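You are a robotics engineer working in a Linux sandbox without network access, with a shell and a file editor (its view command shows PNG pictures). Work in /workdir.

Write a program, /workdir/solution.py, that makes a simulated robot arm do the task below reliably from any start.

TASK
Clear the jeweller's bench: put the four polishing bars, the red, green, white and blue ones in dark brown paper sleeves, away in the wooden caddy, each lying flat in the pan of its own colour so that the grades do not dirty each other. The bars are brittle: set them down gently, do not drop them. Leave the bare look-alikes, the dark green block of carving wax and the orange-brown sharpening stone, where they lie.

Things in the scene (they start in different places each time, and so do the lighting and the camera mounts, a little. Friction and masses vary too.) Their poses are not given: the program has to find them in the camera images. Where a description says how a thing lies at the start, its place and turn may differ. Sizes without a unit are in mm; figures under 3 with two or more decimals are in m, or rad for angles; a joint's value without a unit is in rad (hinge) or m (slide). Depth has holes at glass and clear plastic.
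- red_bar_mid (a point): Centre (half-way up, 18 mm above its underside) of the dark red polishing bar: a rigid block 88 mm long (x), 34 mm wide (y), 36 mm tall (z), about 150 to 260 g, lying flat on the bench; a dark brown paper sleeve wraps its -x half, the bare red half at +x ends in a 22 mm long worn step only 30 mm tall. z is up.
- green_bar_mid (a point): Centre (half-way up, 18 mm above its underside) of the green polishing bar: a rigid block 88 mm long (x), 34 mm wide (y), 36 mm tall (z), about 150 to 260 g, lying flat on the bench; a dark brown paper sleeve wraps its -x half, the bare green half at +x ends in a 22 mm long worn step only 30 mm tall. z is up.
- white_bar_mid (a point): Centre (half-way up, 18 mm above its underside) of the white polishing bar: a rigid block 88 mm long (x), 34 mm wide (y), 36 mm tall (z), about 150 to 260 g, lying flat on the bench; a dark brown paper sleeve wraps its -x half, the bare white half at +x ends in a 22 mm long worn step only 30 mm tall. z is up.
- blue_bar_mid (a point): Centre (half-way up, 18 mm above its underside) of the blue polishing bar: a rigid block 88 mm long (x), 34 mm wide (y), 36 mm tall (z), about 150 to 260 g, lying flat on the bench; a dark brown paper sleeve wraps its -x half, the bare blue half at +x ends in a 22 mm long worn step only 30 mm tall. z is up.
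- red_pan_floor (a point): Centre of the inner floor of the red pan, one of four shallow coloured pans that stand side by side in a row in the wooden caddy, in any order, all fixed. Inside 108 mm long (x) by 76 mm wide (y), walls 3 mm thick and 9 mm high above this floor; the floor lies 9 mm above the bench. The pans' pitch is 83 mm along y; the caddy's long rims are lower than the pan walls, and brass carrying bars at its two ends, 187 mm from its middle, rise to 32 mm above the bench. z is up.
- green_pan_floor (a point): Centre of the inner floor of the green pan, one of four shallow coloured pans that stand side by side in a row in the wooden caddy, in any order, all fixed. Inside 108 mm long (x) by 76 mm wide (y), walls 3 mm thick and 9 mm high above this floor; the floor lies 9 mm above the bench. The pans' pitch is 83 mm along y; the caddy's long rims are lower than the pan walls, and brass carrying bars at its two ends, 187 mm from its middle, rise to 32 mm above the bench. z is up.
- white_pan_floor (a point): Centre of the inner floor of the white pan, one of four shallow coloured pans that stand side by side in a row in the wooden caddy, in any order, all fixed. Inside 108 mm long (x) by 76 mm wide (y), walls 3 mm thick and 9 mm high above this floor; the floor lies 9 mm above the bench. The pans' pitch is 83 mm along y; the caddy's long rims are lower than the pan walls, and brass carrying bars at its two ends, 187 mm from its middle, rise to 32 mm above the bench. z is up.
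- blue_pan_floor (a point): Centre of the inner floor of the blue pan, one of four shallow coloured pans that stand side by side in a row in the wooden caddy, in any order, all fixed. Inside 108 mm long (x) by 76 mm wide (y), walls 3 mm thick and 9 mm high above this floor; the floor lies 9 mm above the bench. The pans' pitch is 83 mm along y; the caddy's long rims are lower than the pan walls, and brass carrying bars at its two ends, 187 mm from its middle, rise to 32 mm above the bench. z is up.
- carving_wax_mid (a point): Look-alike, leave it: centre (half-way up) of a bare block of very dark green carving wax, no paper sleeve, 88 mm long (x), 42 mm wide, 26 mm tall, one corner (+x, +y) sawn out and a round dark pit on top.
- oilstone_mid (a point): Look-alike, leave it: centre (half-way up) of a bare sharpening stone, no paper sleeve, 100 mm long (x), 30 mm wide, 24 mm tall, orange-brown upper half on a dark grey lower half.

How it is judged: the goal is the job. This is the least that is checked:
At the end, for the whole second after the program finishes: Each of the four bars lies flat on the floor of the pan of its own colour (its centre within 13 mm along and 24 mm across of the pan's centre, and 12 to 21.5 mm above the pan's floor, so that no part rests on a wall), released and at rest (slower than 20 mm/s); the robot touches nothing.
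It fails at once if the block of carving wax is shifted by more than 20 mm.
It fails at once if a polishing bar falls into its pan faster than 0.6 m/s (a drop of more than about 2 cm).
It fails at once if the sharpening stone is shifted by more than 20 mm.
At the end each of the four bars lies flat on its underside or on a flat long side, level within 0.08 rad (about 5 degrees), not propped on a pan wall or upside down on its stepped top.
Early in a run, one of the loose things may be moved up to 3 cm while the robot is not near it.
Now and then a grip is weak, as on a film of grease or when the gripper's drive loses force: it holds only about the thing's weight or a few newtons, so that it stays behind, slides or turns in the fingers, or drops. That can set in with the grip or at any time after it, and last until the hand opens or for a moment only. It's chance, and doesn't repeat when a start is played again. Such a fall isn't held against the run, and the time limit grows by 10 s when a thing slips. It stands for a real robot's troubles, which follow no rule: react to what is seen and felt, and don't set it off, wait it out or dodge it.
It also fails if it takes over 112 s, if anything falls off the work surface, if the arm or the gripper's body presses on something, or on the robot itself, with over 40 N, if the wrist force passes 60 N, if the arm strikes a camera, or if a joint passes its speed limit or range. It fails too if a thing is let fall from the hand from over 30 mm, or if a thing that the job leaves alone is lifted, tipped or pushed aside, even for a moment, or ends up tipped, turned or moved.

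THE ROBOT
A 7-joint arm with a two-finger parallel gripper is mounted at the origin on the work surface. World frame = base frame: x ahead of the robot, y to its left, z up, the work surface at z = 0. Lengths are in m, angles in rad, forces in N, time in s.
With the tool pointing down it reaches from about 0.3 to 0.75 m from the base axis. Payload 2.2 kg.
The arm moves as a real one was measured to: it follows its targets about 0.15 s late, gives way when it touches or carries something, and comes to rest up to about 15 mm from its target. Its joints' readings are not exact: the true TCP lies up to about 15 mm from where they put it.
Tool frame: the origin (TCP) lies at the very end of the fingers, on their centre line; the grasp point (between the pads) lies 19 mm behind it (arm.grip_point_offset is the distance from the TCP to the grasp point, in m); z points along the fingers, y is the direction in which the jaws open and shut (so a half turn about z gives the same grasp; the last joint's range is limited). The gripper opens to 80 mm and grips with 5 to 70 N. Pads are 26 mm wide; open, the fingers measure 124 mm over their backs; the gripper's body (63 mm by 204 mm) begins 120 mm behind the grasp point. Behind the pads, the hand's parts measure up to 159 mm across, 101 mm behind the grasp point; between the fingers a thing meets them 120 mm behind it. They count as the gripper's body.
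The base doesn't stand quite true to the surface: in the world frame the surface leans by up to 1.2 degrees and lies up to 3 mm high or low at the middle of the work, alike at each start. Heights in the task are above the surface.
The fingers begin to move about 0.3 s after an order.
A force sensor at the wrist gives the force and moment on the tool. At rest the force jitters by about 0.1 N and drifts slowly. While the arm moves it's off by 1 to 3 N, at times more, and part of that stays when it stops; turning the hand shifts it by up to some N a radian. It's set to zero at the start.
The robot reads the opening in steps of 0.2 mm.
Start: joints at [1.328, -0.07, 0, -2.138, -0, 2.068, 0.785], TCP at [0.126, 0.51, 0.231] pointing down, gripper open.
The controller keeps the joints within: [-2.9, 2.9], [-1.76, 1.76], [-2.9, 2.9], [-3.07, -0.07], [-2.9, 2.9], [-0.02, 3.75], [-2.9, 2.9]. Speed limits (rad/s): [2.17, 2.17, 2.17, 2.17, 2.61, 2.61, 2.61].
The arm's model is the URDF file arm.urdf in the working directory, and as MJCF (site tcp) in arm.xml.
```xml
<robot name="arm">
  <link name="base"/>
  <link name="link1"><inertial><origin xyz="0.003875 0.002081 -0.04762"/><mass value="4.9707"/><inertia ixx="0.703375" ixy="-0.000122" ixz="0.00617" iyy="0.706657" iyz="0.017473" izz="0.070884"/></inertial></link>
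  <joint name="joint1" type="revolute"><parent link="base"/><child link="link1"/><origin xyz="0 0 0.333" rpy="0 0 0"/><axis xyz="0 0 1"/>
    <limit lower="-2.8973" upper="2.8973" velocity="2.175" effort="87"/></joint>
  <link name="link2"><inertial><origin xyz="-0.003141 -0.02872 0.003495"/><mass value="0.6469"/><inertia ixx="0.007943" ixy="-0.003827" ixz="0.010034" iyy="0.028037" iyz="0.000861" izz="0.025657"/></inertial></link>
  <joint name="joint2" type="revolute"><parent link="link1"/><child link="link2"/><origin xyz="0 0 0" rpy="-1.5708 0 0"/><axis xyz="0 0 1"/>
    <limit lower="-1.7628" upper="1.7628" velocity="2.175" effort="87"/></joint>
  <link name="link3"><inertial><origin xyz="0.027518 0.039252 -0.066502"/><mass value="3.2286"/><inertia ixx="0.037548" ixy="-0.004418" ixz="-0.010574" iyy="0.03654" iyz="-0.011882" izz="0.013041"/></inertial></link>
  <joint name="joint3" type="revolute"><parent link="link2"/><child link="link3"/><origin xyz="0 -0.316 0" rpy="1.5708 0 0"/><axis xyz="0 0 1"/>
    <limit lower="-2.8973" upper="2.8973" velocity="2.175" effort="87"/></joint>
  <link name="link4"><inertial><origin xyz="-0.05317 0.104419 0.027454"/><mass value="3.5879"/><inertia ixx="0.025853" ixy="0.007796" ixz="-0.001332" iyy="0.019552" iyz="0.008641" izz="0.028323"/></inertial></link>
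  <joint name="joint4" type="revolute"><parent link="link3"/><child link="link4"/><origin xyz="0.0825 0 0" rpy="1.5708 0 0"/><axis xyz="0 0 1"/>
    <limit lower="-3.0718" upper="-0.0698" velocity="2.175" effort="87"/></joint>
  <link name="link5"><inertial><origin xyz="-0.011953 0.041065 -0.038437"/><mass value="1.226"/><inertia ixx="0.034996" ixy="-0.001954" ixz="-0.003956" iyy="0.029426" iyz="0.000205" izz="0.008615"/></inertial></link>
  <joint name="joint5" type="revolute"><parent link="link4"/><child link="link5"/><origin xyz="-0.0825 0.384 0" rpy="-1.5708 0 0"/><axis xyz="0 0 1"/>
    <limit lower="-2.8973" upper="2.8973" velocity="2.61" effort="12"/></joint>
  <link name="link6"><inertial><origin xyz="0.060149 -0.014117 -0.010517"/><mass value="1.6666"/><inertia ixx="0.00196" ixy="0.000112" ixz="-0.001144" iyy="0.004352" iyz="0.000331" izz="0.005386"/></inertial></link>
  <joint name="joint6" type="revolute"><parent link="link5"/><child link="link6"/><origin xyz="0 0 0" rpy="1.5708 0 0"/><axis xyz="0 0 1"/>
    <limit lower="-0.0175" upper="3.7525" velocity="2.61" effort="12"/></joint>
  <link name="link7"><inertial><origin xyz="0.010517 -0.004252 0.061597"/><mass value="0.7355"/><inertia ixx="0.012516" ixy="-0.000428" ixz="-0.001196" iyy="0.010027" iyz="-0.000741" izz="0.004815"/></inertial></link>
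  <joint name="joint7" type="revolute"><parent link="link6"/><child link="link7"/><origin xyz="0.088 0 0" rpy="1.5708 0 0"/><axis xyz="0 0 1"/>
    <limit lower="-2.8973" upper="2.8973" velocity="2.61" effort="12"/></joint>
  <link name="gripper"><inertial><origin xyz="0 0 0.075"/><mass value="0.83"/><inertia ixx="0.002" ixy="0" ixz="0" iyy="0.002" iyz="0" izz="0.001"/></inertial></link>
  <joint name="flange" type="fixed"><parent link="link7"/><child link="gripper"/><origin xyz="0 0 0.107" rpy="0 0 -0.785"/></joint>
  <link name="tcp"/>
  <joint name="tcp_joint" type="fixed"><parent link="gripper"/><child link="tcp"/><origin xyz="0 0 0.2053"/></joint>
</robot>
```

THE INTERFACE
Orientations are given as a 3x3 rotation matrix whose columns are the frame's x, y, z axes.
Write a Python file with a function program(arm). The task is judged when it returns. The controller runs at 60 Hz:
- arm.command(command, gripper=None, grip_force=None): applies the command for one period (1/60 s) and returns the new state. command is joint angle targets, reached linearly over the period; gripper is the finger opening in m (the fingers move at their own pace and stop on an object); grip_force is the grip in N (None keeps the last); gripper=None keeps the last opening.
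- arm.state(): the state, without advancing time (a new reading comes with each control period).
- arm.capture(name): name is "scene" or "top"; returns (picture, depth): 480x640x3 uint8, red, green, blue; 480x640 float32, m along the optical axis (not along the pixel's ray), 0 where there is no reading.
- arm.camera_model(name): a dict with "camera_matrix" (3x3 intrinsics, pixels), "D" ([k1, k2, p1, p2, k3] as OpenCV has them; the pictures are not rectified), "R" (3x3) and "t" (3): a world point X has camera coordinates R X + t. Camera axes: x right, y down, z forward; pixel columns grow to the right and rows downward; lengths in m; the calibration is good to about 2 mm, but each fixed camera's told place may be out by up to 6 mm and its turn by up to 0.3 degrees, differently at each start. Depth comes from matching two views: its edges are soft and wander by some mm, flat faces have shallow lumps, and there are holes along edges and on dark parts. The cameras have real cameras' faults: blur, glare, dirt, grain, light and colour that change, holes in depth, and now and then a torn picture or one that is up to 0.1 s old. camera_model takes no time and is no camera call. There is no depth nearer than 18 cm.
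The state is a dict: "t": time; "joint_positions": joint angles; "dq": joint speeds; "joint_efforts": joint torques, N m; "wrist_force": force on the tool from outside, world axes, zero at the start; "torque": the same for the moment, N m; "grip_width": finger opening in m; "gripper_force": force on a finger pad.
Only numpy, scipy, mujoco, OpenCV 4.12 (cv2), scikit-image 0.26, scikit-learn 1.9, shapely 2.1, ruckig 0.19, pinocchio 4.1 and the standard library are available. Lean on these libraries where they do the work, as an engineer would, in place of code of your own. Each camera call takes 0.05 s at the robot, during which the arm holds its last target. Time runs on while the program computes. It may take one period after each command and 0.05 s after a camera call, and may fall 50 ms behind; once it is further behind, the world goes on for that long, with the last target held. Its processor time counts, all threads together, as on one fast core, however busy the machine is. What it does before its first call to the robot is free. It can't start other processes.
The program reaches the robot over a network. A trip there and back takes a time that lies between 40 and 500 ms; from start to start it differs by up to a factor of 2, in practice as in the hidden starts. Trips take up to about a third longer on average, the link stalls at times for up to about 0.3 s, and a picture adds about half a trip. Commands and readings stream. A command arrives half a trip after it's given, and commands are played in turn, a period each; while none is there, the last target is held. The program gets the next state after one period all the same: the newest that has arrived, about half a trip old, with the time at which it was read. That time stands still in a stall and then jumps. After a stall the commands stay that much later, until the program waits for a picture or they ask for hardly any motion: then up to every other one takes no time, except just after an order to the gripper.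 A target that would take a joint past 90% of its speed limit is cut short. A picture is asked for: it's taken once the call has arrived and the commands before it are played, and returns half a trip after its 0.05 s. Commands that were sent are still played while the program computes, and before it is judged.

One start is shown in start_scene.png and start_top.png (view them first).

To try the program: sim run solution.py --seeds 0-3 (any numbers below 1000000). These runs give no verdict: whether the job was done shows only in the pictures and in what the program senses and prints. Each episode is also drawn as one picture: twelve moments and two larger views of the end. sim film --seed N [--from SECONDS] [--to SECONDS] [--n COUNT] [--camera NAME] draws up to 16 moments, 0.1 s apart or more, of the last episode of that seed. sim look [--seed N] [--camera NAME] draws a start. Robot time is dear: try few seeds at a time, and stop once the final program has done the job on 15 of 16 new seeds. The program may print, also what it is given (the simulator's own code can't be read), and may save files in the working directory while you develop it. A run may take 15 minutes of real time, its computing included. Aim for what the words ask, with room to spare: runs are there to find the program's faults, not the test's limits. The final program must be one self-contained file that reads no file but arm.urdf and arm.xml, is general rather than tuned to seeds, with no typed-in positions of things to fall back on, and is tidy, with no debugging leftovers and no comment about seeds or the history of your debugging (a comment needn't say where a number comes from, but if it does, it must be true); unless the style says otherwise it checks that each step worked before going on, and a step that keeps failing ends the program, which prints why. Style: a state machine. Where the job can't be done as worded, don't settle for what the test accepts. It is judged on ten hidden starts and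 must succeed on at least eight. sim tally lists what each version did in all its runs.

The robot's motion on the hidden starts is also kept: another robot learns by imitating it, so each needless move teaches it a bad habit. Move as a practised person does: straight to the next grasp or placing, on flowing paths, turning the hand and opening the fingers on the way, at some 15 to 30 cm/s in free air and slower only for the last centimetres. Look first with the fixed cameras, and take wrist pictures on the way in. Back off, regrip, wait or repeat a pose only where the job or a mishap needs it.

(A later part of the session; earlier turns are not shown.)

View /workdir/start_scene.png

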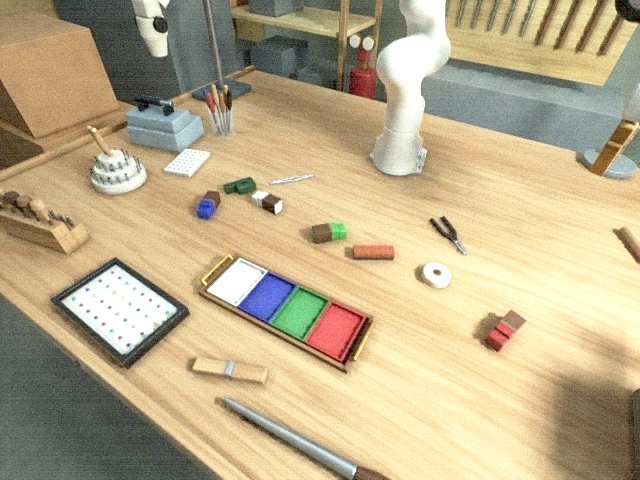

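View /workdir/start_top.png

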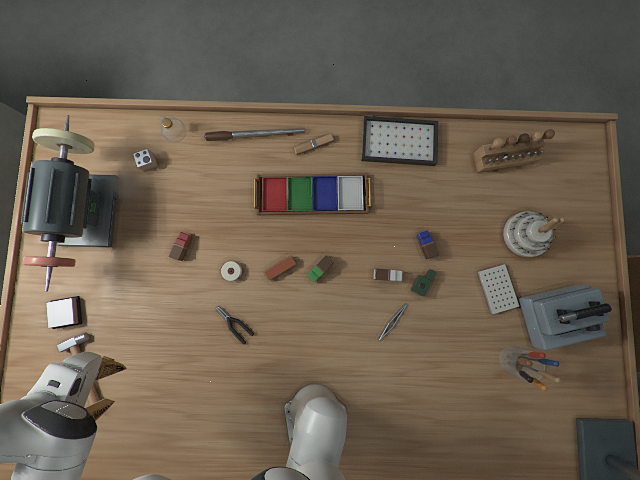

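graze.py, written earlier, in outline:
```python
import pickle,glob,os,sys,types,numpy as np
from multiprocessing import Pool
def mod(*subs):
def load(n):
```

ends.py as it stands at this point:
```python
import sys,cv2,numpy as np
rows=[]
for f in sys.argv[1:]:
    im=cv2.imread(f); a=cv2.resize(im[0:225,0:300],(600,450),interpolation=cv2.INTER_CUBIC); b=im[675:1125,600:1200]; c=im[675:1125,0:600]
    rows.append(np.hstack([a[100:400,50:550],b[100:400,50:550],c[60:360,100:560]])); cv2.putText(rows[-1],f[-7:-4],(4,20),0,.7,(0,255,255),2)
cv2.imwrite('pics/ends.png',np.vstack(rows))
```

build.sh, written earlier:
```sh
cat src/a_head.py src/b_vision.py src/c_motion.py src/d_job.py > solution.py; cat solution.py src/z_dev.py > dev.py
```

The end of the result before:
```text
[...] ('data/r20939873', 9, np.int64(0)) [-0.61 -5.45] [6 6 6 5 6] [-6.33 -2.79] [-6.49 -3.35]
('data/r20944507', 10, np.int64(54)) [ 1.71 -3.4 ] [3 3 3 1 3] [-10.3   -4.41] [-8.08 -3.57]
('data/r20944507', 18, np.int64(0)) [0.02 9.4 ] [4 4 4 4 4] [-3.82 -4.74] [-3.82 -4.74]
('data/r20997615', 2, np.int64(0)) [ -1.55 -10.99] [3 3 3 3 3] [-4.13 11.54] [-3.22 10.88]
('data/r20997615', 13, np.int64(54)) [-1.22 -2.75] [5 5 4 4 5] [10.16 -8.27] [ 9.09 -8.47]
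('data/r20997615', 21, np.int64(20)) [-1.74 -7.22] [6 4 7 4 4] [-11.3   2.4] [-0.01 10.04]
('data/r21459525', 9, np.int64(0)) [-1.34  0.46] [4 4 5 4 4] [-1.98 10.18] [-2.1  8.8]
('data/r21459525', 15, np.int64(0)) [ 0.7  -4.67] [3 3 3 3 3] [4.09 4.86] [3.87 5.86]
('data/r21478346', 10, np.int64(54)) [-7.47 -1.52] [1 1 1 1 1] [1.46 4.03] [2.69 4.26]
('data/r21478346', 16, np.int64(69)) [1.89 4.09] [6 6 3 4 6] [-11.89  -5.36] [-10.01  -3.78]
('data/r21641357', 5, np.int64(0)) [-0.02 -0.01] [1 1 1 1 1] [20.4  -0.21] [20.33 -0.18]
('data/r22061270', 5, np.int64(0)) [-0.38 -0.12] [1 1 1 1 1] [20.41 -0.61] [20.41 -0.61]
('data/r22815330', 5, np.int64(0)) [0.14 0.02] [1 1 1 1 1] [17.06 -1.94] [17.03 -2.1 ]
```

```bash
cd /workdir && cat > dbg.py <<'E'
from graze import *
import cv2
m=M['cur']; rows=[]
for d,k in [('data/r20997615',2),('data/r20997615',13),('data/r21459525',9),('data/r21478346',16),('data/r20939873',9),('data/r20944507',18)]:
    L=load(d); fs=[f for f in L['fits'] if f[0]==k]; h=[f for f in fs if f[2]!='bar'][0]; b=max([f for f in fs if f[2]=='bar'],key=lambda f:f[5]-f[7])
    c=m.Camera(L['scene']); c.pose=h[1]; v=m.View(c,*L['caps'][k][1]); u,w,z=c.project(b[4][:3,3]); u,w=int(u),int(w)
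    pic=v.picture[w-32:w+32,u-40:u+40,::-1]; P=cv2.transform(c.rays*v.depth[...,None],c.pose[:3])[w-32:w+32,u-40:u+40,2]
    dm=cv2.applyColorMap(np.uint8(np.clip(np.nan_to_num(P)/.05*255,0,255)),cv2.COLORMAP_TURBO); dm[np.isnan(P)]=0
    col=[]
    for im in (pic,dm):
        im=cv2.resize(np.ascontiguousarray(im),None,fx=3,fy=3,interpolation=cv2.INTER_NEAREST); x,y,_=c.project(m.transform(b[4],m.BAR.edge_points))
        for a,e in zip(x,y): cv2.circle(im,(int((a-u+40.5)*3),int((e-w+32.5)*3)),1,(255,255,255),-1)
        col.append(im)
    rows.append(np.vstack(col)); print(d,k,b[4][:3,3]*1000,b[5:])
cv2.imwrite('pics/a.png',np.hstack(rows))
E
python dbg.py
```

View /workdir/pics/a.png

```text
data/r20997615 2 [522.9 284.1  16.9] (np.float64(0.9901960784313726), 102, np.float64(0.11362741385694725))
data/r20997615 13 [593.1 -99.8  17.7] (np.float64(0.956140350877193), 114, np.float64(0.15462398183629505))
data/r21459525 9 [641.9 123.8  17.9] (np.float64(0.9541284403669725), 109, np.float64(0.16074759614707934))
data/r21478346 16 [604.5 189.4  16. ] (np.float64(0.9705882352941176), 102, np.float64(0.1242806604953398))
data/r20939873 9 [674.  -31.5  17.5] (np.float64(0.9418604651162791), 86, np.float64(0.14760466809556072))
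data/r20944507 18 [564.8 116.1  16.3] (np.float64(0.9761904761904762), 84, np.float64(0.14135876056679997))
```

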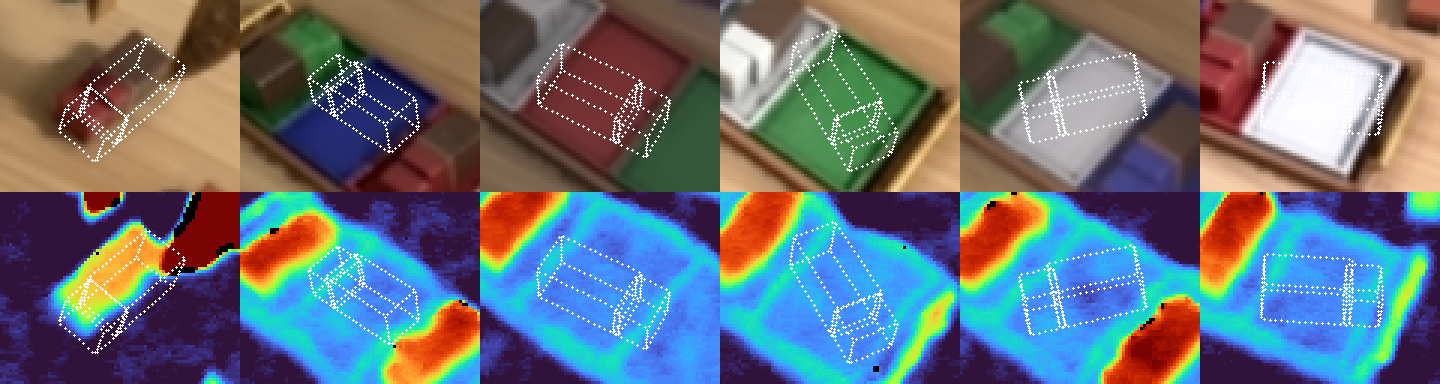

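```bash
cd /workdir && cat > dbg2.py <<'E'
from graze import *
m=M['cur']
for d,k in [('data/r20997615',2),('data/r20997615',13),('data/r21459525',9)]:
    L=load(d); fs=[f for f in L['fits'] if f[0]==k]; h=[f for f in fs if f[2]!='bar'][0]
    c=m.Camera(L['scene']); c.pose=h[1]; v=m.View(c,*L['caps'][k][1])
    for f in fs:
        if f[2]=='bar':
            r=m.fit_bar(v,f[3],(m.HANDS[h[2]],h[4])); print(d,k,'logged',f[4][:2,3]*1000,round(f[5],2),'refit',r.pose[:2,3]*1000,round(r.support,2))
    print([(s[0],round(s[2],1)) for s in L['states']][:10])
E
python dbg2.py
```

```text
data/r20997615 2 logged [518.4 273.7] 0.99 refit [518.4 273.7] 0.99
data/r20997615 2 logged [522.9 284.1] 0.99 refit [518.3 273.7] 0.99
data/r20997615 2 logged [493.2 281.7] 0.7 refit [493.2 281.7] 0.7
[('survey', 0.0), ('choose', 0.2), ('approach', 0.2), ('align', 2.7), ('grip', 2.8), ('carry', 4.6), ('search', 5.1), ('choose', 6.4), ('approach', 6.4), ('align', 7.2)]
data/r20997615 13 logged [ 430.2 -203.9] 0.96 refit [ 430.2 -204. ] 0.96
data/r20997615 13 logged [593.1 -99.8] 0.96 refit [ 430.2 -203.8] 0.96
[('survey', 0.0), ('choose', 0.2), ('approach', 0.2), ('align', 2.7), ('grip', 2.8), ('carry', 4.6), ('search', 5.1), ('choose', 6.4), ('approach', 6.4), ('align', 7.2)]
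data/r21459525 9 logged [641.9 123.8] 0.95 refit [ 642.6 -294.5] 0.95
data/r21459525 9 logged [ 642.7 -294.5] 0.95 refit [ 642.6 -294.5] 0.94
data/r21459525 9 logged [ 643. -314.] 0.74 refit [ 643.  -313.9] 0.73
[('survey', 0.0), ('choose', 0.2), ('approach', 0.2), ('align', 2.5), ('descend', 2.6), ('grip', 4.2), ('carry', 4.7), ('aim', 6.7), ('lower', 6.8), ('seat', 7.2)]
```

```bash
cd /workdir && sh build.sh && md5sum solution.py && sed -n '/def way_round/,/def survey/p' solution.py && sim run solution.py --seeds 200-203 && sim run solution.py --seeds 204-207
```

```text
933e9db309507fa54648eac9d3483fbc  solution.py
    def way_round(self, pose, *yaws):
        """The pose or its half turn: the one in the wrist's range that is nearer to the yaws."""
        def cost(option):
            yaw = yaw_near(option, self.robot.sweep.position[2])
            return (sum(abs(yaw - other) for other in yaws)
                    + 100 * (not wrist_allows(option[:3, 3], yaw)))
        return min([pose, pose @ make_pose(0, np.pi)], key=cost)

    def viewpoint(self, pose):
        """The pose; or, if the camera would see the hand edge-on there, one higher and turned."""
        now = self.robot.sweep.position[2]
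        back = np.copysign(1, now - yaw_near(pose, now))
        shape, eye = hand_at(self.grasp.opening), self.cameras["scene"].eye
        if np.count_nonzero(shape.facing(to_local(pose, eye))) > 30:
            return pose
        for turn in back * np.array([0.25, 0.4, -0.25, 0.55, -0.4, 0.7, -0.55]):
            option = pose @ make_pose([0, 0, 0.02], turn)
            if (wrist_allows(option[:3, 3], yaw_near(option, now))
                    and np.count_nonzero(shape.facing(to_local(option, eye))) > 80):
                return option
        return pose

    def placing(self, gap):
        """The hand's pose that holds the bar's middle over its pan's, gap above lying on it."""
        pan = self.pans[self.colour]
        pose = make_pose(0, yaw_of(pan) - half_turns(yaw_of(self.held)))
        pose[:3, 3] = pan[:3, 3] + [0, 0, BAR_HALF[2] + gap] - transform(pose, self.held[:3, 3])
        return pose

    # States.

    def survey(self):
seed 200: ran (30.0 s, 0.2 s of it while the program computed)
  peaks (forces smoothed over 0.04 s; joint_speed as a share of its limit): {'wrist_N': 6.89, 'joint_speed': 0.61}
  printed:
      7.5 s  blue: set down
     14.7 s  red: set down
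     21.2 s  white: set down
     22.7 s  green: the bar has moved by 28 mm
     27.7 s  green: set down
     28.7 s  red: in its pan: +0.1 mm along, +0.4 across, 17.4 up, 9.4 clear of the walls
     28.7 s  green: in its pan: +2.3 mm along, +0.6 across, 17.2 up, 6.5 clear of the walls
     28.7 s  white: in its pan: +0.7 mm along, -0.2 across, 17.1 up, 8.5 clear of the walls
     28.7 s  blue: in its pan: -0.3 mm along, -0.9 across, 18.2 up, 9.3 clear of the walls
seed 201: ran (30.56 s, 0.24 s of it while the program computed)
  peaks (forces smoothed over 0.04 s; joint_speed as a share of its limit): {'wrist_N': 6.31, 'joint_speed': 0.53}
  printed:
      7.2 s  blue: set down
     13.1 s  red: set down
     18.7 s  white: set down
     20.8 s  green: the bar is not where it was
     20.9 s  green: the bar is not where it was
     28.3 s  green: set down
     29.2 s  red: in its pan: +2.6 mm along, +1.0 across, 18.5 up, 7.0 clear of the walls
     29.2 s  green: in its pan: +0.1 mm along, +0.0 across, 16.3 up, 8.6 clear of the walls
     29.2 s  white: in its pan: +1.8 mm along, +0.8 across, 16.8 up, 7.7 clear of the walls
     29.2 s  blue: in its pan: +4.0 mm along, +1.5 across, 17.3 up, 5.1 clear of the walls
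seed 202: ran (32.07 s, 0.17 s of it while the program computed)
  peaks (forces smoothed over 0.04 s; joint_speed as a share of its limit): {'wrist_N': 5.5, 'joint_speed': 0.4}
  printed:
      7.6 s  white: set down
     15.5 s  red: set down
     17.1 s  blue: the bar has moved by 29 mm
     22.7 s  blue: set down
     29.8 s  green: set down
     30.8 s  red: in its pan: +1.3 mm along, +1.8 across, 18.3 up, 8.3 clear of the walls
     30.8 s  green: in its pan: -1.5 mm along, +3.0 across, 19.4 up, 7.4 clear of the walls
     30.8 s  white: in its pan: +0.2 mm along, +1.6 across, 19.2 up, 9.0 clear of the walls
     30.8 s  blue: in its pan: +2.9 mm along, +2.9 across, 17.7 up, 6.8 clear of the walls
seed 203: ran (28.6 s, 0.19 s of it while the program computed)
  peaks (forces smoothed over 0.04 s; joint_speed as a share of its limit): {'wrist_N': 5.84, 'joint_speed': 0.68}
  printed:
      7.4 s  blue: set down
      9.3 s  red: the bar has moved by 19 mm
     13.6 s  red: set down
     20.0 s  green: set down
     26.3 s  white: set down
     27.3 s  red: in its pan: -0.3 mm along, +1.2 across, 17.1 up, 9.2 clear of the walls
     27.3 s  green: in its pan: -2.2 mm along, +1.2 across, 18.0 up, 6.3 clear of the walls
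     27.3 s  white: in its pan: +0.1 mm along, +0.6 across, 17.5 up, 9.4 clear of the walls
     27.3 s  blue: in its pan: +1.8 mm along, +2.6 across, 17.2 up, 7.8 clear of the walls
seed 200 drawn, picture: /workdir/pics/film_49_200.png
seed 201 drawn, picture: /workdir/pics/film_49_201.png
seed 202 drawn, picture: /workdir/pics/film_49_202.png
seed 203 drawn, picture: /workdir/pics/film_49_203.png
4 run
seed 204: ran (30.39 s, 0.32 s of it while the program computed)
  peaks (forces smoothed over 0.04 s; joint_speed as a share of its limit): {'wrist_N': 6.04, 'joint_speed': 0.65}
  printed:
      7.2 s  blue: set down
     13.6 s  green: set down
     15.9 s  red: the bar has moved by 20 mm
     21.5 s  red: set down
     28.1 s  white: set down
     29.1 s  red: in its pan: +2.0 mm along, +0.3 across, 17.8 up, 7.0 clear of the walls
     29.1 s  green: in its pan: -0.5 mm along, +1.5 across, 17.5 up, 9.1 clear of the walls
     29.1 s  white: in its pan: +1.2 mm along, +1.0 across, 17.6 up, 8.0 clear of the walls
     29.1 s  blue: in its pan: +1.9 mm along, +1.1 across, 17.7 up, 7.5 clear of the walls
seed 205: ran (29.48 s, 0.34 s of it while the program computed)
  peaks (forces smoothed over 0.04 s; joint_speed as a share of its limit): {'wrist_N': 6.46, 'joint_speed': 0.69}
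  printed:
      8.3 s  red: set down
     10.0 s  blue: the bar has moved by 28 mm
     14.7 s  blue: set down
     20.6 s  green: set down
     27.2 s  white: set down
     28.2 s  red: in its pan: +0.0 mm along, -0.5 across, 17.9 up, 9.3 clear of the walls
     28.2 s  green: in its pan: -1.2 mm along, +2.2 across, 18.1 up, 7.6 clear of the walls
     28.2 s  white: in its pan: -0.1 mm along, -1.1 across, 18.9 up, 9.5 clear of the walls
     28.2 s  blue: in its pan: -1.5 mm along, +1.0 across, 17.9 up, 8.2 clear of the walls
seed 206: ran (29.32 s, 0.08 s of it while the program computed)
  peaks (forces smoothed over 0.04 s; joint_speed as a share of its limit): {'wrist_N': 6.59, 'joint_speed': 0.53}
  printed:
      2.1 s  red: the bar has moved by 20 mm
      7.0 s  red: set down
     13.4 s  white: set down
     21.0 s  blue: set down
     27.0 s  green: set down
     28.0 s  red: in its pan: +1.6 mm along, +0.1 across, 18.8 up, 8.1 clear of the walls
     28.0 s  green: in its pan: +2.1 mm along, +0.8 across, 15.7 up, 6.4 clear of the walls
     28.0 s  white: in its pan: +1.6 mm along, +1.2 across, 17.6 up, 8.3 clear of the walls
     28.0 s  blue: in its pan: +2.4 mm along, +1.1 across, 18.0 up, 7.0 clear of the walls
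seed 207: ran (27.57 s, 0.29 s of it while the program computed)
  peaks (forces smoothed over 0.04 s; joint_speed as a share of its limit): {'wrist_N': 5.55, 'joint_speed': 0.6}
  printed:
      7.2 s  green: set down
     13.6 s  blue: set down
     19.4 s  white: set down
     25.2 s  red: set down
     26.2 s  red: in its pan: +2.1 mm along, +1.3 across, 17.4 up, 6.6 clear of the walls
     26.2 s  green: in its pan: +2.6 mm along, +1.4 across, 16.5 up, 6.5 clear of the walls
     26.2 s  white: in its pan: +4.2 mm along, +2.1 across, 18.4 up, 5.3 clear of the walls
     26.2 s  blue: in its pan: +1.5 mm along, +1.0 across, 16.4 up, 7.3 clear of the walls
seed 204 drawn, picture: /workdir/pics/film_53_204.png
seed 205 drawn, picture: /workdir/pics/film_53_205.png
seed 206 drawn, picture: /workdir/pics/film_53_206.png
seed 207 drawn, picture: /workdir/pics/film_53_207.png
4 run
```

```bash
cd /workdir && python ends.py pics/film_53_20[4-7].png && cp pics/ends.png pics/ends2.png && python ends.py pics/film_49_20[0-3].png; sim film --seed 201 --from 20 --to 24.4 --n 12
```

View /workdir/pics/ends.png

View /workdir/pics/ends2.png

```text
picture: /workdir/pics/part_2_201.png
```

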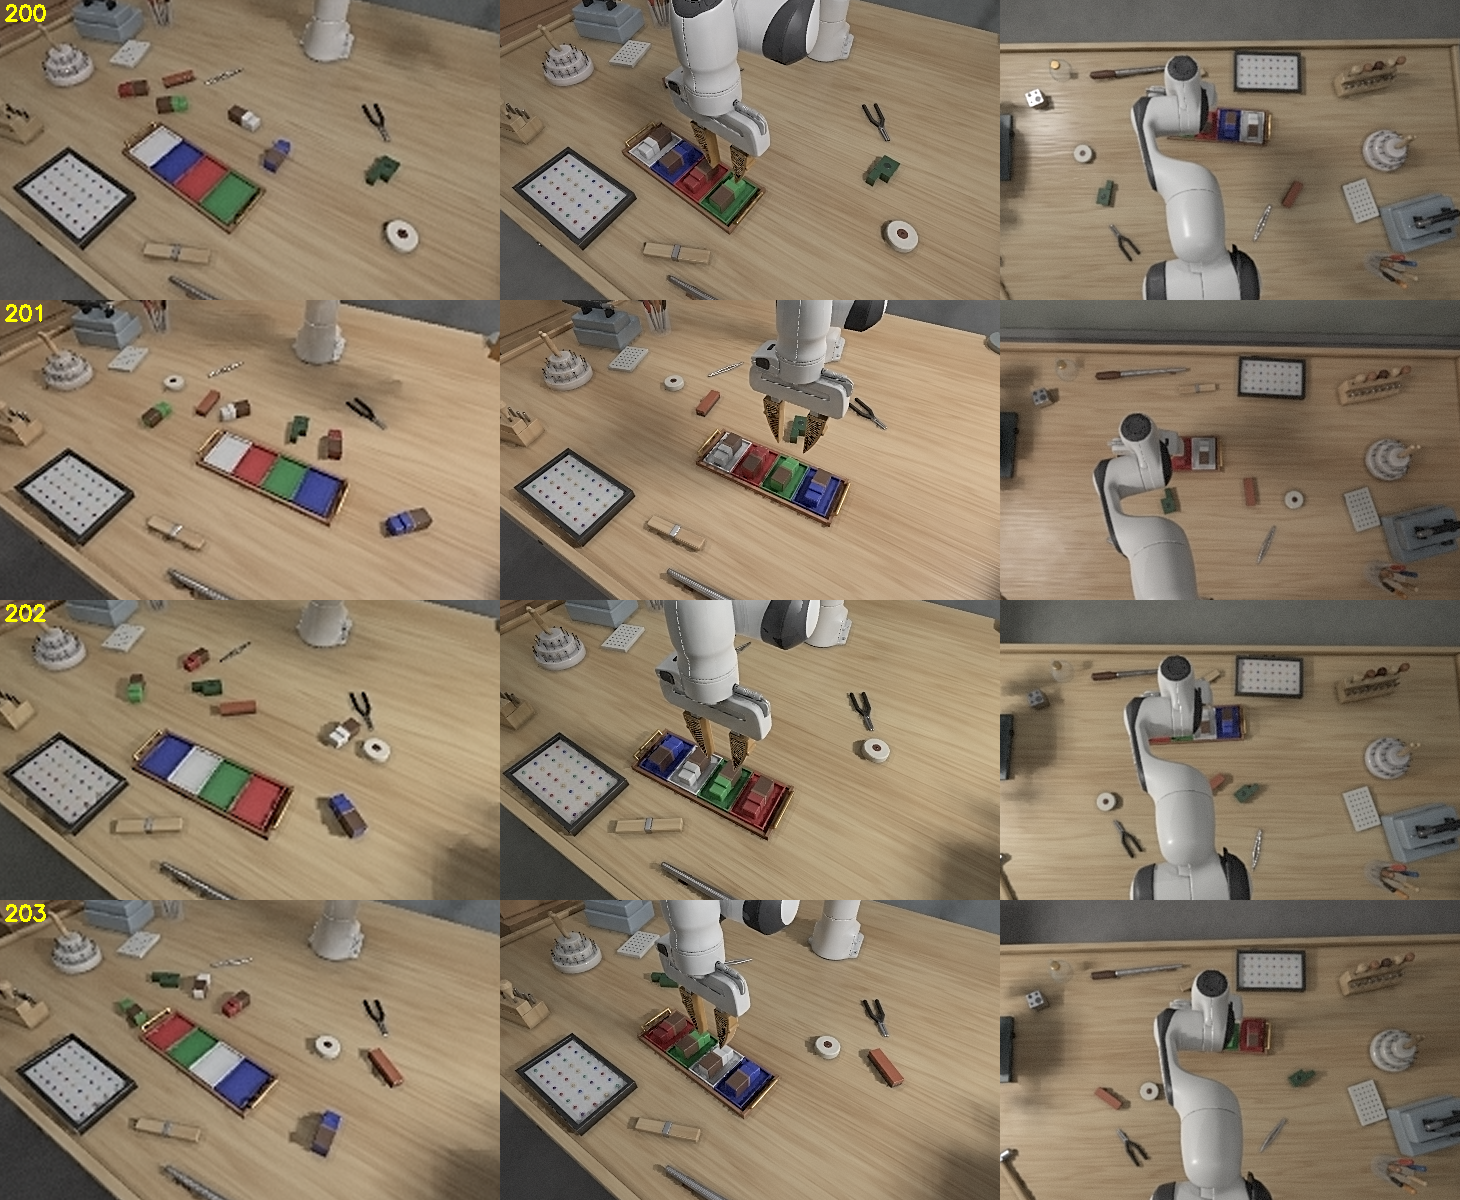

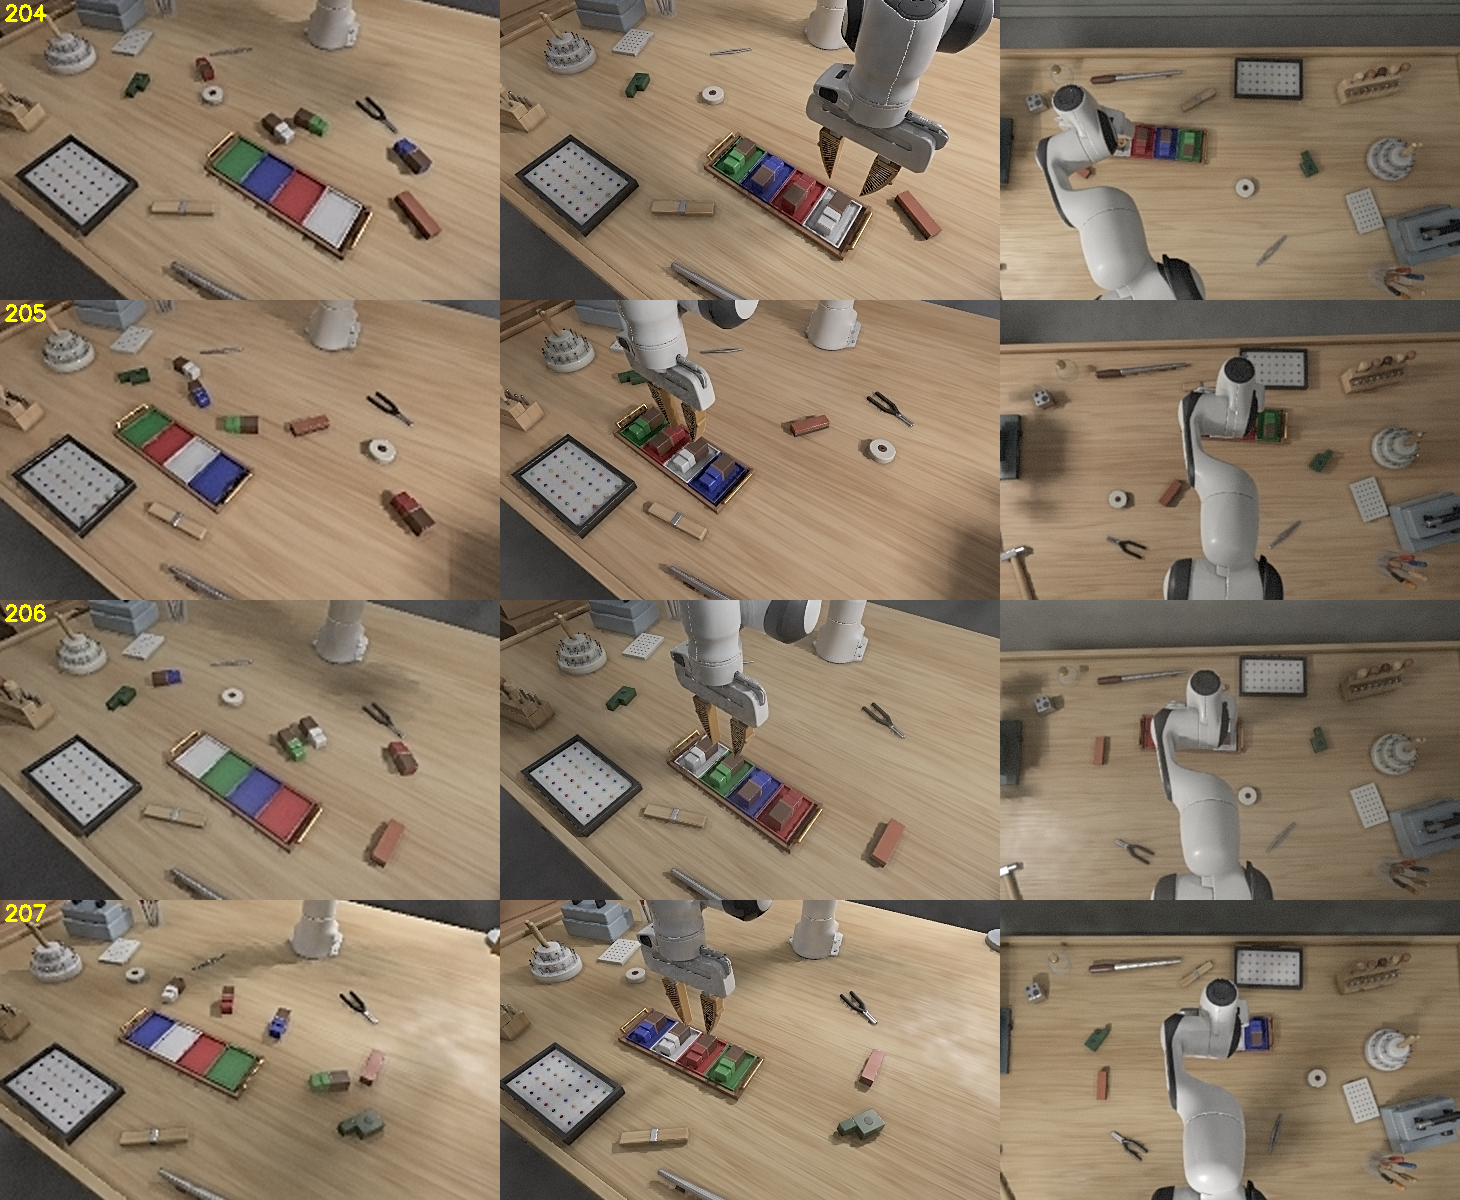

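View /workdir/pics/part_2_201.png

```bash
cd /workdir && sim run solution.py --seeds 208-211 && sim run solution.py --seeds 212-215
```

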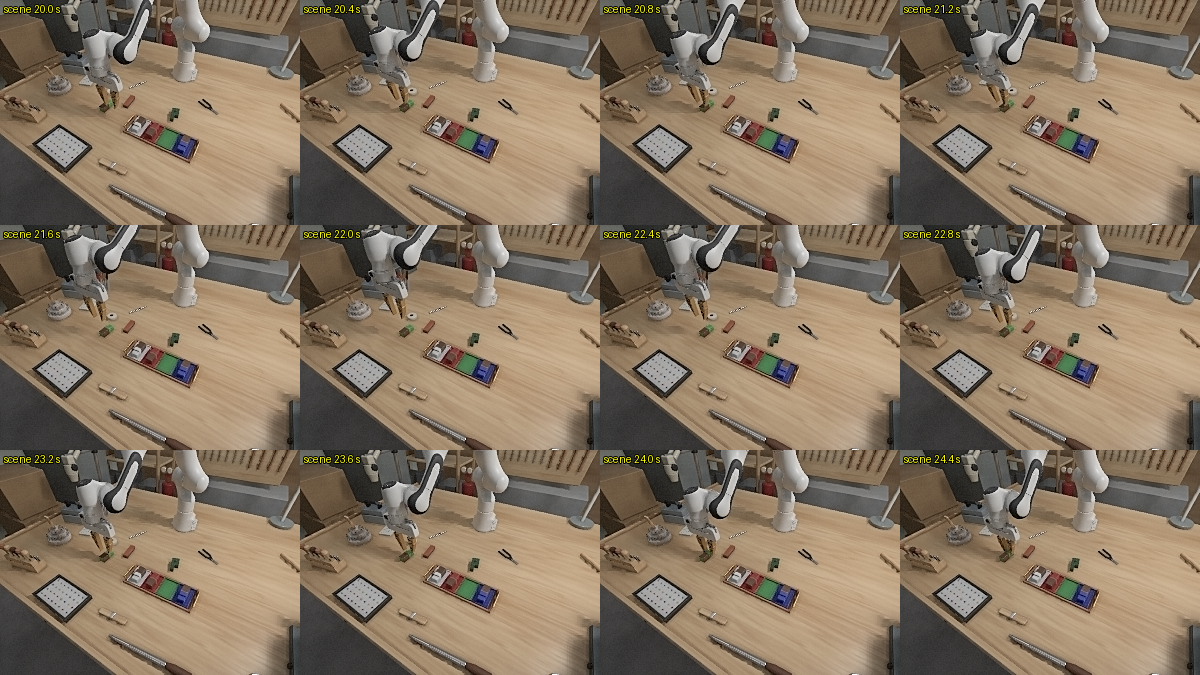

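```text
seed 208: ran (30.65 s, 0.21 s of it while the program computed)
  peaks (forces smoothed over 0.04 s; joint_speed as a share of its limit): {'wrist_N': 6.34, 'joint_speed': 0.66}
  printed:
      7.5 s  white: set down
     14.6 s  blue: set down
     22.2 s  red: set down
     28.4 s  green: set down
     29.3 s  red: in its pan: +1.6 mm along, +0.8 across, 18.1 up, 7.8 clear of the walls
     29.3 s  green: in its pan: +0.4 mm along, +1.5 across, 18.0 up, 9.2 clear of the walls
     29.3 s  white: in its pan: -0.2 mm along, +0.6 across, 18.1 up, 9.0 clear of the walls
     29.3 s  blue: in its pan: +1.7 mm along, +2.4 across, 17.4 up, 8.2 clear of the walls
seed 209: ran (35.07 s, 0.17 s of it while the program computed)
  peaks (forces smoothed over 0.04 s; joint_speed as a share of its limit): {'wrist_N': 6.15, 'joint_speed': 0.52}
  printed:
      4.5 s  blue: the bar slipped out of the fingers
     10.7 s  blue: set down
     18.8 s  white: set down
     24.5 s  red: set down
     26.9 s  green: the bar has moved by 27 mm
     32.7 s  green: set down
     33.7 s  red: in its pan: -2.1 mm along, +1.0 across, 18.9 up, 7.5 clear of the walls
     33.7 s  green: in its pan: +2.0 mm along, +0.4 across, 19.0 up, 7.3 clear of the walls
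     33.7 s  white: in its pan: +1.1 mm along, +0.5 across, 18.4 up, 8.6 clear of the walls
     33.7 s  blue: in its pan: -0.5 mm along, -0.8 across, 18.2 up, 8.8 clear of the walls
seed 210: ran (31.57 s, 0.17 s of it while the program computed)
  peaks (forces smoothed over 0.04 s; joint_speed as a share of its limit): {'wrist_N': 6.38, 'joint_speed': 0.52}
  printed:
      2.6 s  green: the bar has moved by 24 mm
      4.2 s  green: the bar slipped out of the fingers
     10.7 s  green: set down
     17.3 s  white: set down
     23.7 s  blue: set down
     29.2 s  red: set down
     30.2 s  red: in its pan: +2.4 mm along, +1.1 across, 16.9 up, 6.3 clear of the walls
     30.2 s  green: in its pan: +0.4 mm along, +1.3 across, 16.3 up, 9.0 clear of the walls
     30.2 s  white: in its pan: +2.9 mm along, +1.3 across, 17.1 up, 6.2 clear of the walls
     30.2 s  blue: in its pan: +2.1 mm along, +1.0 across, 17.7 up, 7.7 clear of the walls
seed 211: ran (28.25 s, 0.2 s of it while the program computed)
  peaks (forces smoothed over 0.04 s; joint_speed as a share of its limit): {'wrist_N': 6.4, 'joint_speed': 0.7}
  printed:
      7.7 s  red: set down
     14.0 s  blue: set down
     19.9 s  green: set down
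     21.7 s  white: the bar has moved by 15 mm
     25.9 s  white: set down
     26.9 s  red: in its pan: +1.4 mm along, +2.1 across, 18.0 up, 8.0 clear of the walls
     26.9 s  green: in its pan: +1.9 mm along, +1.7 across, 17.8 up, 7.9 clear of the walls
     26.9 s  white: in its pan: +2.4 mm along, +2.3 across, 17.7 up, 6.7 clear of the walls
     26.9 s  blue: in its pan: +1.8 mm along, +2.5 across, 17.6 up, 6.9 clear of the walls
seed 208 drawn, picture: /workdir/pics/film_57_208.png
seed 209 drawn, picture: /workdir/pics/film_57_209.png
seed 210 drawn, picture: /workdir/pics/film_57_210.png
seed 211 drawn, picture: /workdir/pics/film_57_211.png
4 run
seed 212: ran (31.96 s, 0.16 s of it while the program computed)
  peaks (forces smoothed over 0.04 s; joint_speed as a share of its limit): {'wrist_N': 7.12, 'joint_speed': 0.69}
  printed:
      7.4 s  green: set down
     13.8 s  red: set down
     20.3 s  white: set down
     22.1 s  blue: the bar has moved by 18 mm
     23.7 s  blue: the bar slipped out of the fingers
     29.6 s  blue: set down
     30.6 s  red: in its pan: -1.3 mm along, +2.4 across, 16.9 up, 8.3 clear of the walls
     30.6 s  green: in its pan: +2.4 mm along, +2.1 across, 16.9 up, 7.1 clear of the walls
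     30.6 s  white: in its pan: +2.9 mm along, +1.6 across, 17.4 up, 6.2 clear of the walls
     30.6 s  blue: in its pan: +3.9 mm along, +4.8 across, 16.7 up, 6.0 clear of the walls
seed 213: ran (28.39 s, 0.17 s of it while the program computed)
  peaks (forces smoothed over 0.04 s; joint_speed as a share of its limit): {'wrist_N': 7.46, 'joint_speed': 0.58}
  printed:
      7.0 s  white: set down
     13.1 s  green: set down
     20.3 s  blue: set down
     26.1 s  red: set down
     27.1 s  red: in its pan: -1.2 mm along, +0.9 across, 19.4 up, 7.8 clear of the walls
     27.1 s  green: in its pan: +1.6 mm along, +1.2 across, 16.4 up, 7.7 clear of the walls
     27.1 s  white: in its pan: +1.5 mm along, +1.4 across, 17.3 up, 7.9 clear of the walls
     27.1 s  blue: in its pan: +3.2 mm along, +1.5 across, 17.4 up, 5.5 clear of the walls
seed 214: ran (30.15 s, 0.19 s of it while the program computed)
  peaks (forces smoothed over 0.04 s; joint_speed as a share of its limit): {'wrist_N': 8.04, 'joint_speed': 0.6}
  printed:
      7.5 s  white: set down
     13.4 s  blue: set down
     16.1 s  green: the bar has moved by 28 mm
     22.0 s  green: set down
     27.8 s  red: set down
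     28.8 s  red: in its pan: +1.3 mm along, +1.0 across, 18.4 up, 8.5 clear of the walls
     28.8 s  green: in its pan: +1.7 mm along, +1.2 across, 17.9 up, 7.3 clear of the walls
     28.8 s  white: in its pan: +1.5 mm along, +0.6 across, 18.8 up, 7.3 clear of the walls
     28.8 s  blue: in its pan: +2.2 mm along, +2.8 across, 17.9 up, 7.6 clear of the walls
seed 215: ran (29.46 s, 0.18 s of it while the program computed)
  peaks (forces smoothed over 0.04 s; joint_speed as a share of its limit): {'wrist_N': 6.14, 'joint_speed': 0.71}
  printed:
      7.2 s  red: set down
     13.4 s  blue: set down
     19.4 s  green: set down
     27.1 s  white: set down
     28.1 s  red: in its pan: +1.4 mm along, +2.2 across, 17.6 up, 8.3 clear of the walls
     28.1 s  green: in its pan: -1.8 mm along, +1.5 across, 16.3 up, 7.4 clear of the walls
     28.1 s  white: in its pan: +2.6 mm along, +1.8 across, 16.5 up, 6.2 clear of the walls
     28.1 s  blue: in its pan: +2.6 mm along, +2.5 across, 17.3 up, 6.2 clear of the walls
seed 212 drawn, picture: /workdir/pics/film_61_212.png
seed 213 drawn, picture: /workdir/pics/film_61_213.png
seed 214 drawn, picture: /workdir/pics/film_61_214.png
seed 215 drawn, picture: /workdir/pics/film_61_215.png
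4 run
```

```bash
cd /workdir && python ends.py pics/film_61_21[2-5].png && cp pics/ends.png pics/ends2.png && python ends.py pics/film_57_2{08,09,10,11}.png; sim tally; md5sum solution.py; grep -n -i 'seed\|debug\|open(\|pickle' solution.py
```

View /workdir/pics/ends.png

View /workdir/pics/ends2.png

```text
versions 1-1: 4 runs
version 2, probe.py: 1 runs, on seeds 0; peak wrist force 4 N, highest fall 0 mm, largest shift of a thing to be left alone 0 mm
version 3, grab.py: 8 runs, on seeds 9,11-13,18,22,25,27; peak wrist force 0 N, highest fall 0 mm, largest shift of a thing to be left alone 0 mm
version 4, dev.py: 1 runs, on seeds 1; peak wrist force 9 N, highest fall 0 mm, largest shift of a thing to be left alone 0 mm
version 5, dev.py: 4 runs, on seeds 25-27,30; peak wrist force 17 N, highest fall 0 mm, largest shift of a thing to be left alone 0 mm
version 6, dev.py: 4 runs, on seeds 12,15,22,28; peak wrist force 8 N, highest fall 0 mm, largest shift of a thing to be left alone 0 mm
version 7, inj.py: 3 runs, on seeds 8,10,16; peak wrist force 14 N, highest fall 43 mm, largest shift of a thing to be left alone 0 mm
version 8, inj.py: 2 runs, on seeds 19,21; peak wrist force 10 N, highest fall 42 mm, largest shift of a thing to be left alone 0 mm
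version 9, dev.py: 4 runs, on seeds 9,11,17,29; peak wrist force 8 N, highest fall 0 mm, largest shift of a thing to be left alone 0 mm
version 10, dev.py: 4 runs, on seeds 40-43; peak wrist force 7 N, highest fall 0 mm, largest shift of a thing to be left alone 0 mm
version 11, solution.py: 8 runs, on seeds 100-107; peak wrist force 6 N, highest fall 0 mm, largest shift of a thing to be left alone 0 mm
version 12, dev.py: 2 runs, on seeds 41,104; peak wrist force 6 N, highest fall 0 mm, largest shift of a thing to be left alone 0 mm
version 13, solution.py as it stands: 16 runs, on seeds 200-215; peak wrist force 8 N, highest fall 0 mm, largest shift of a thing to be left alone 0 mm
933e9db309507fa54648eac9d3483fbc  solution.py
```

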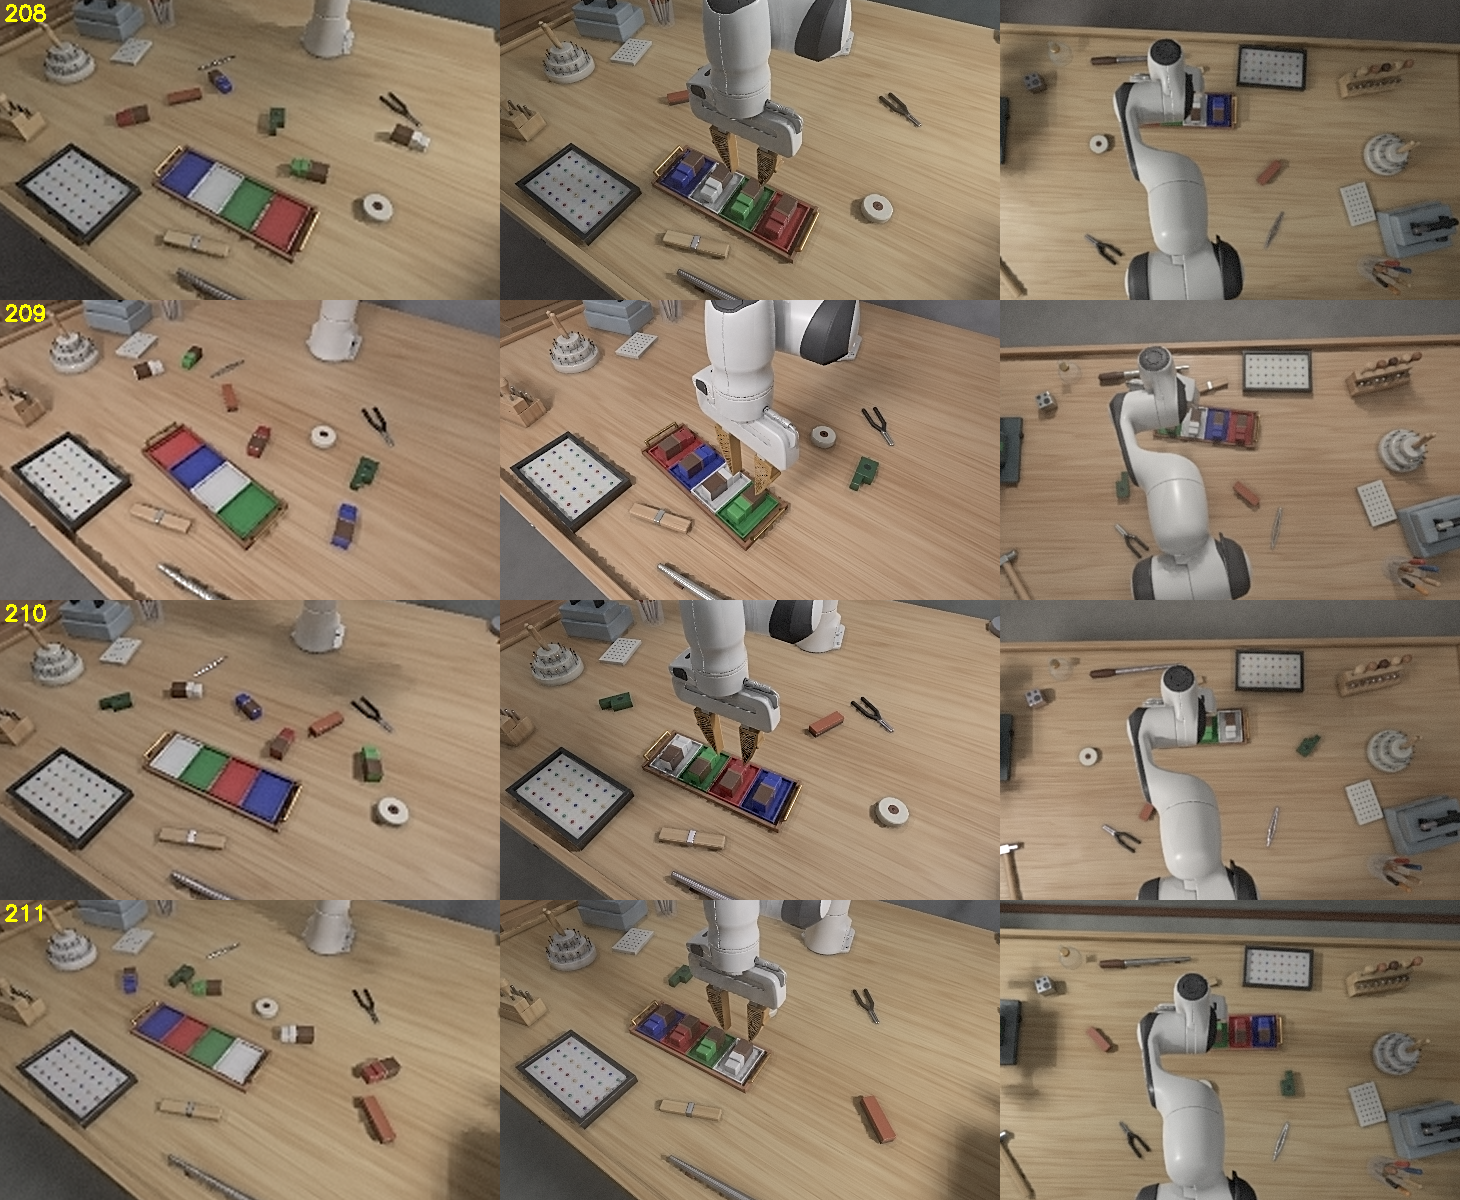

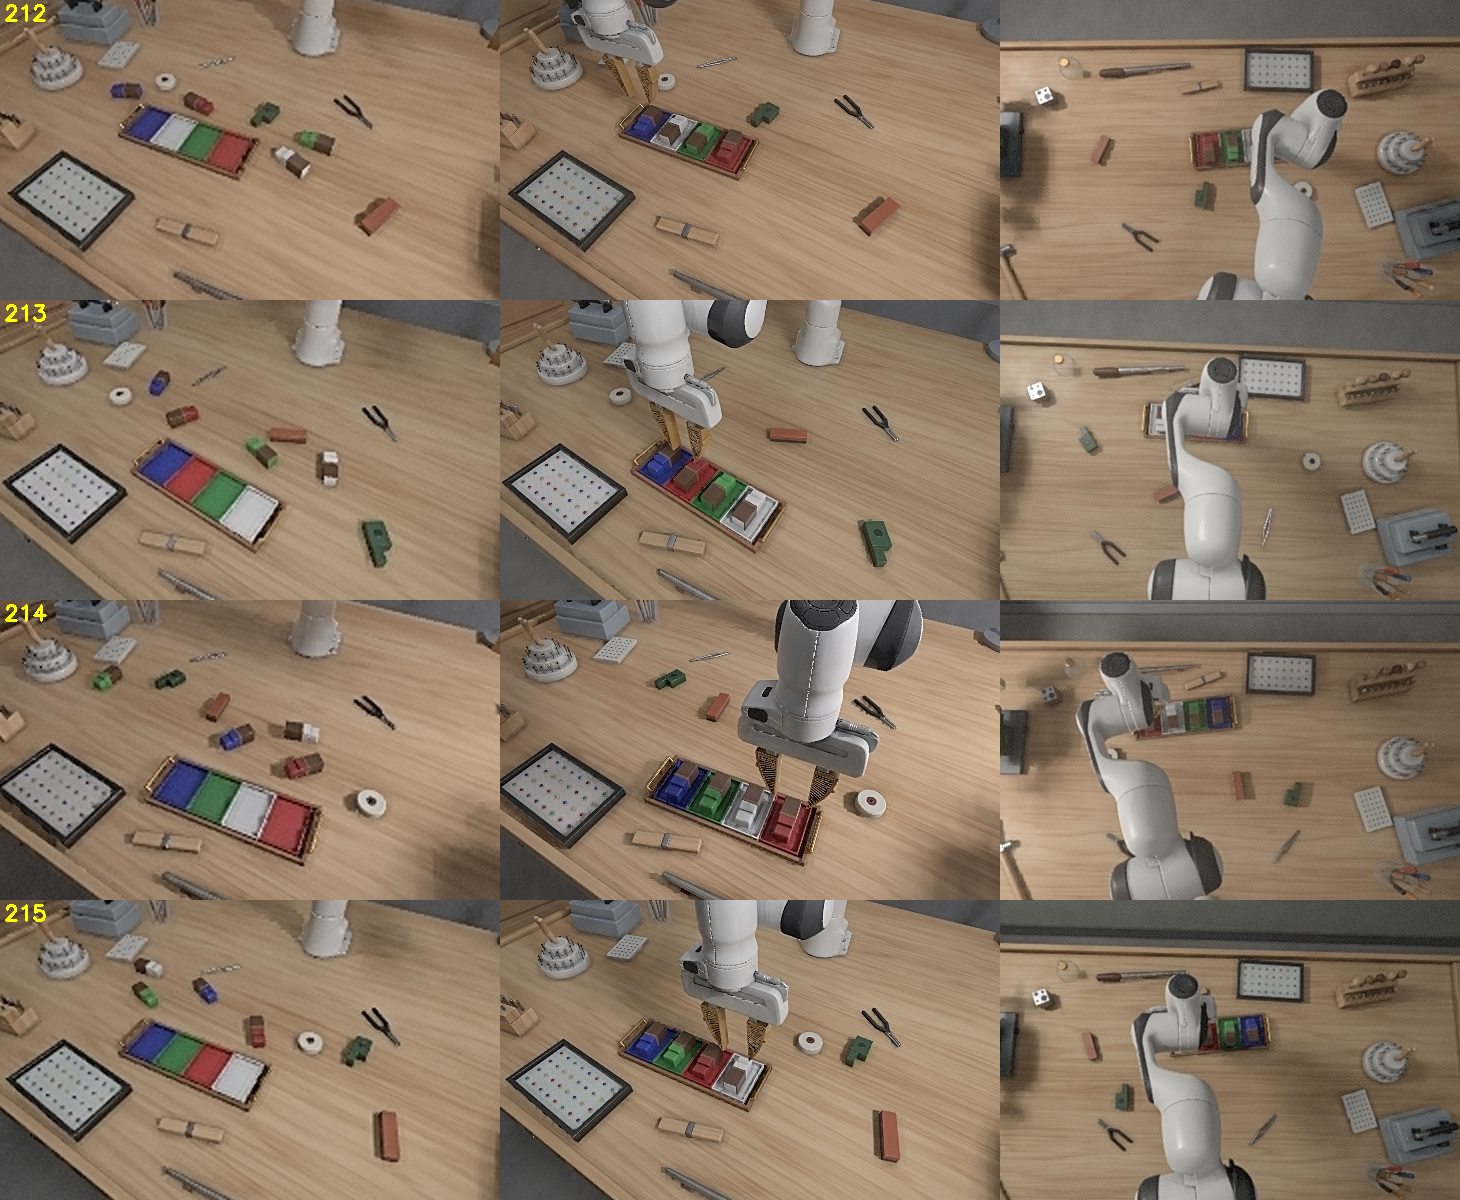

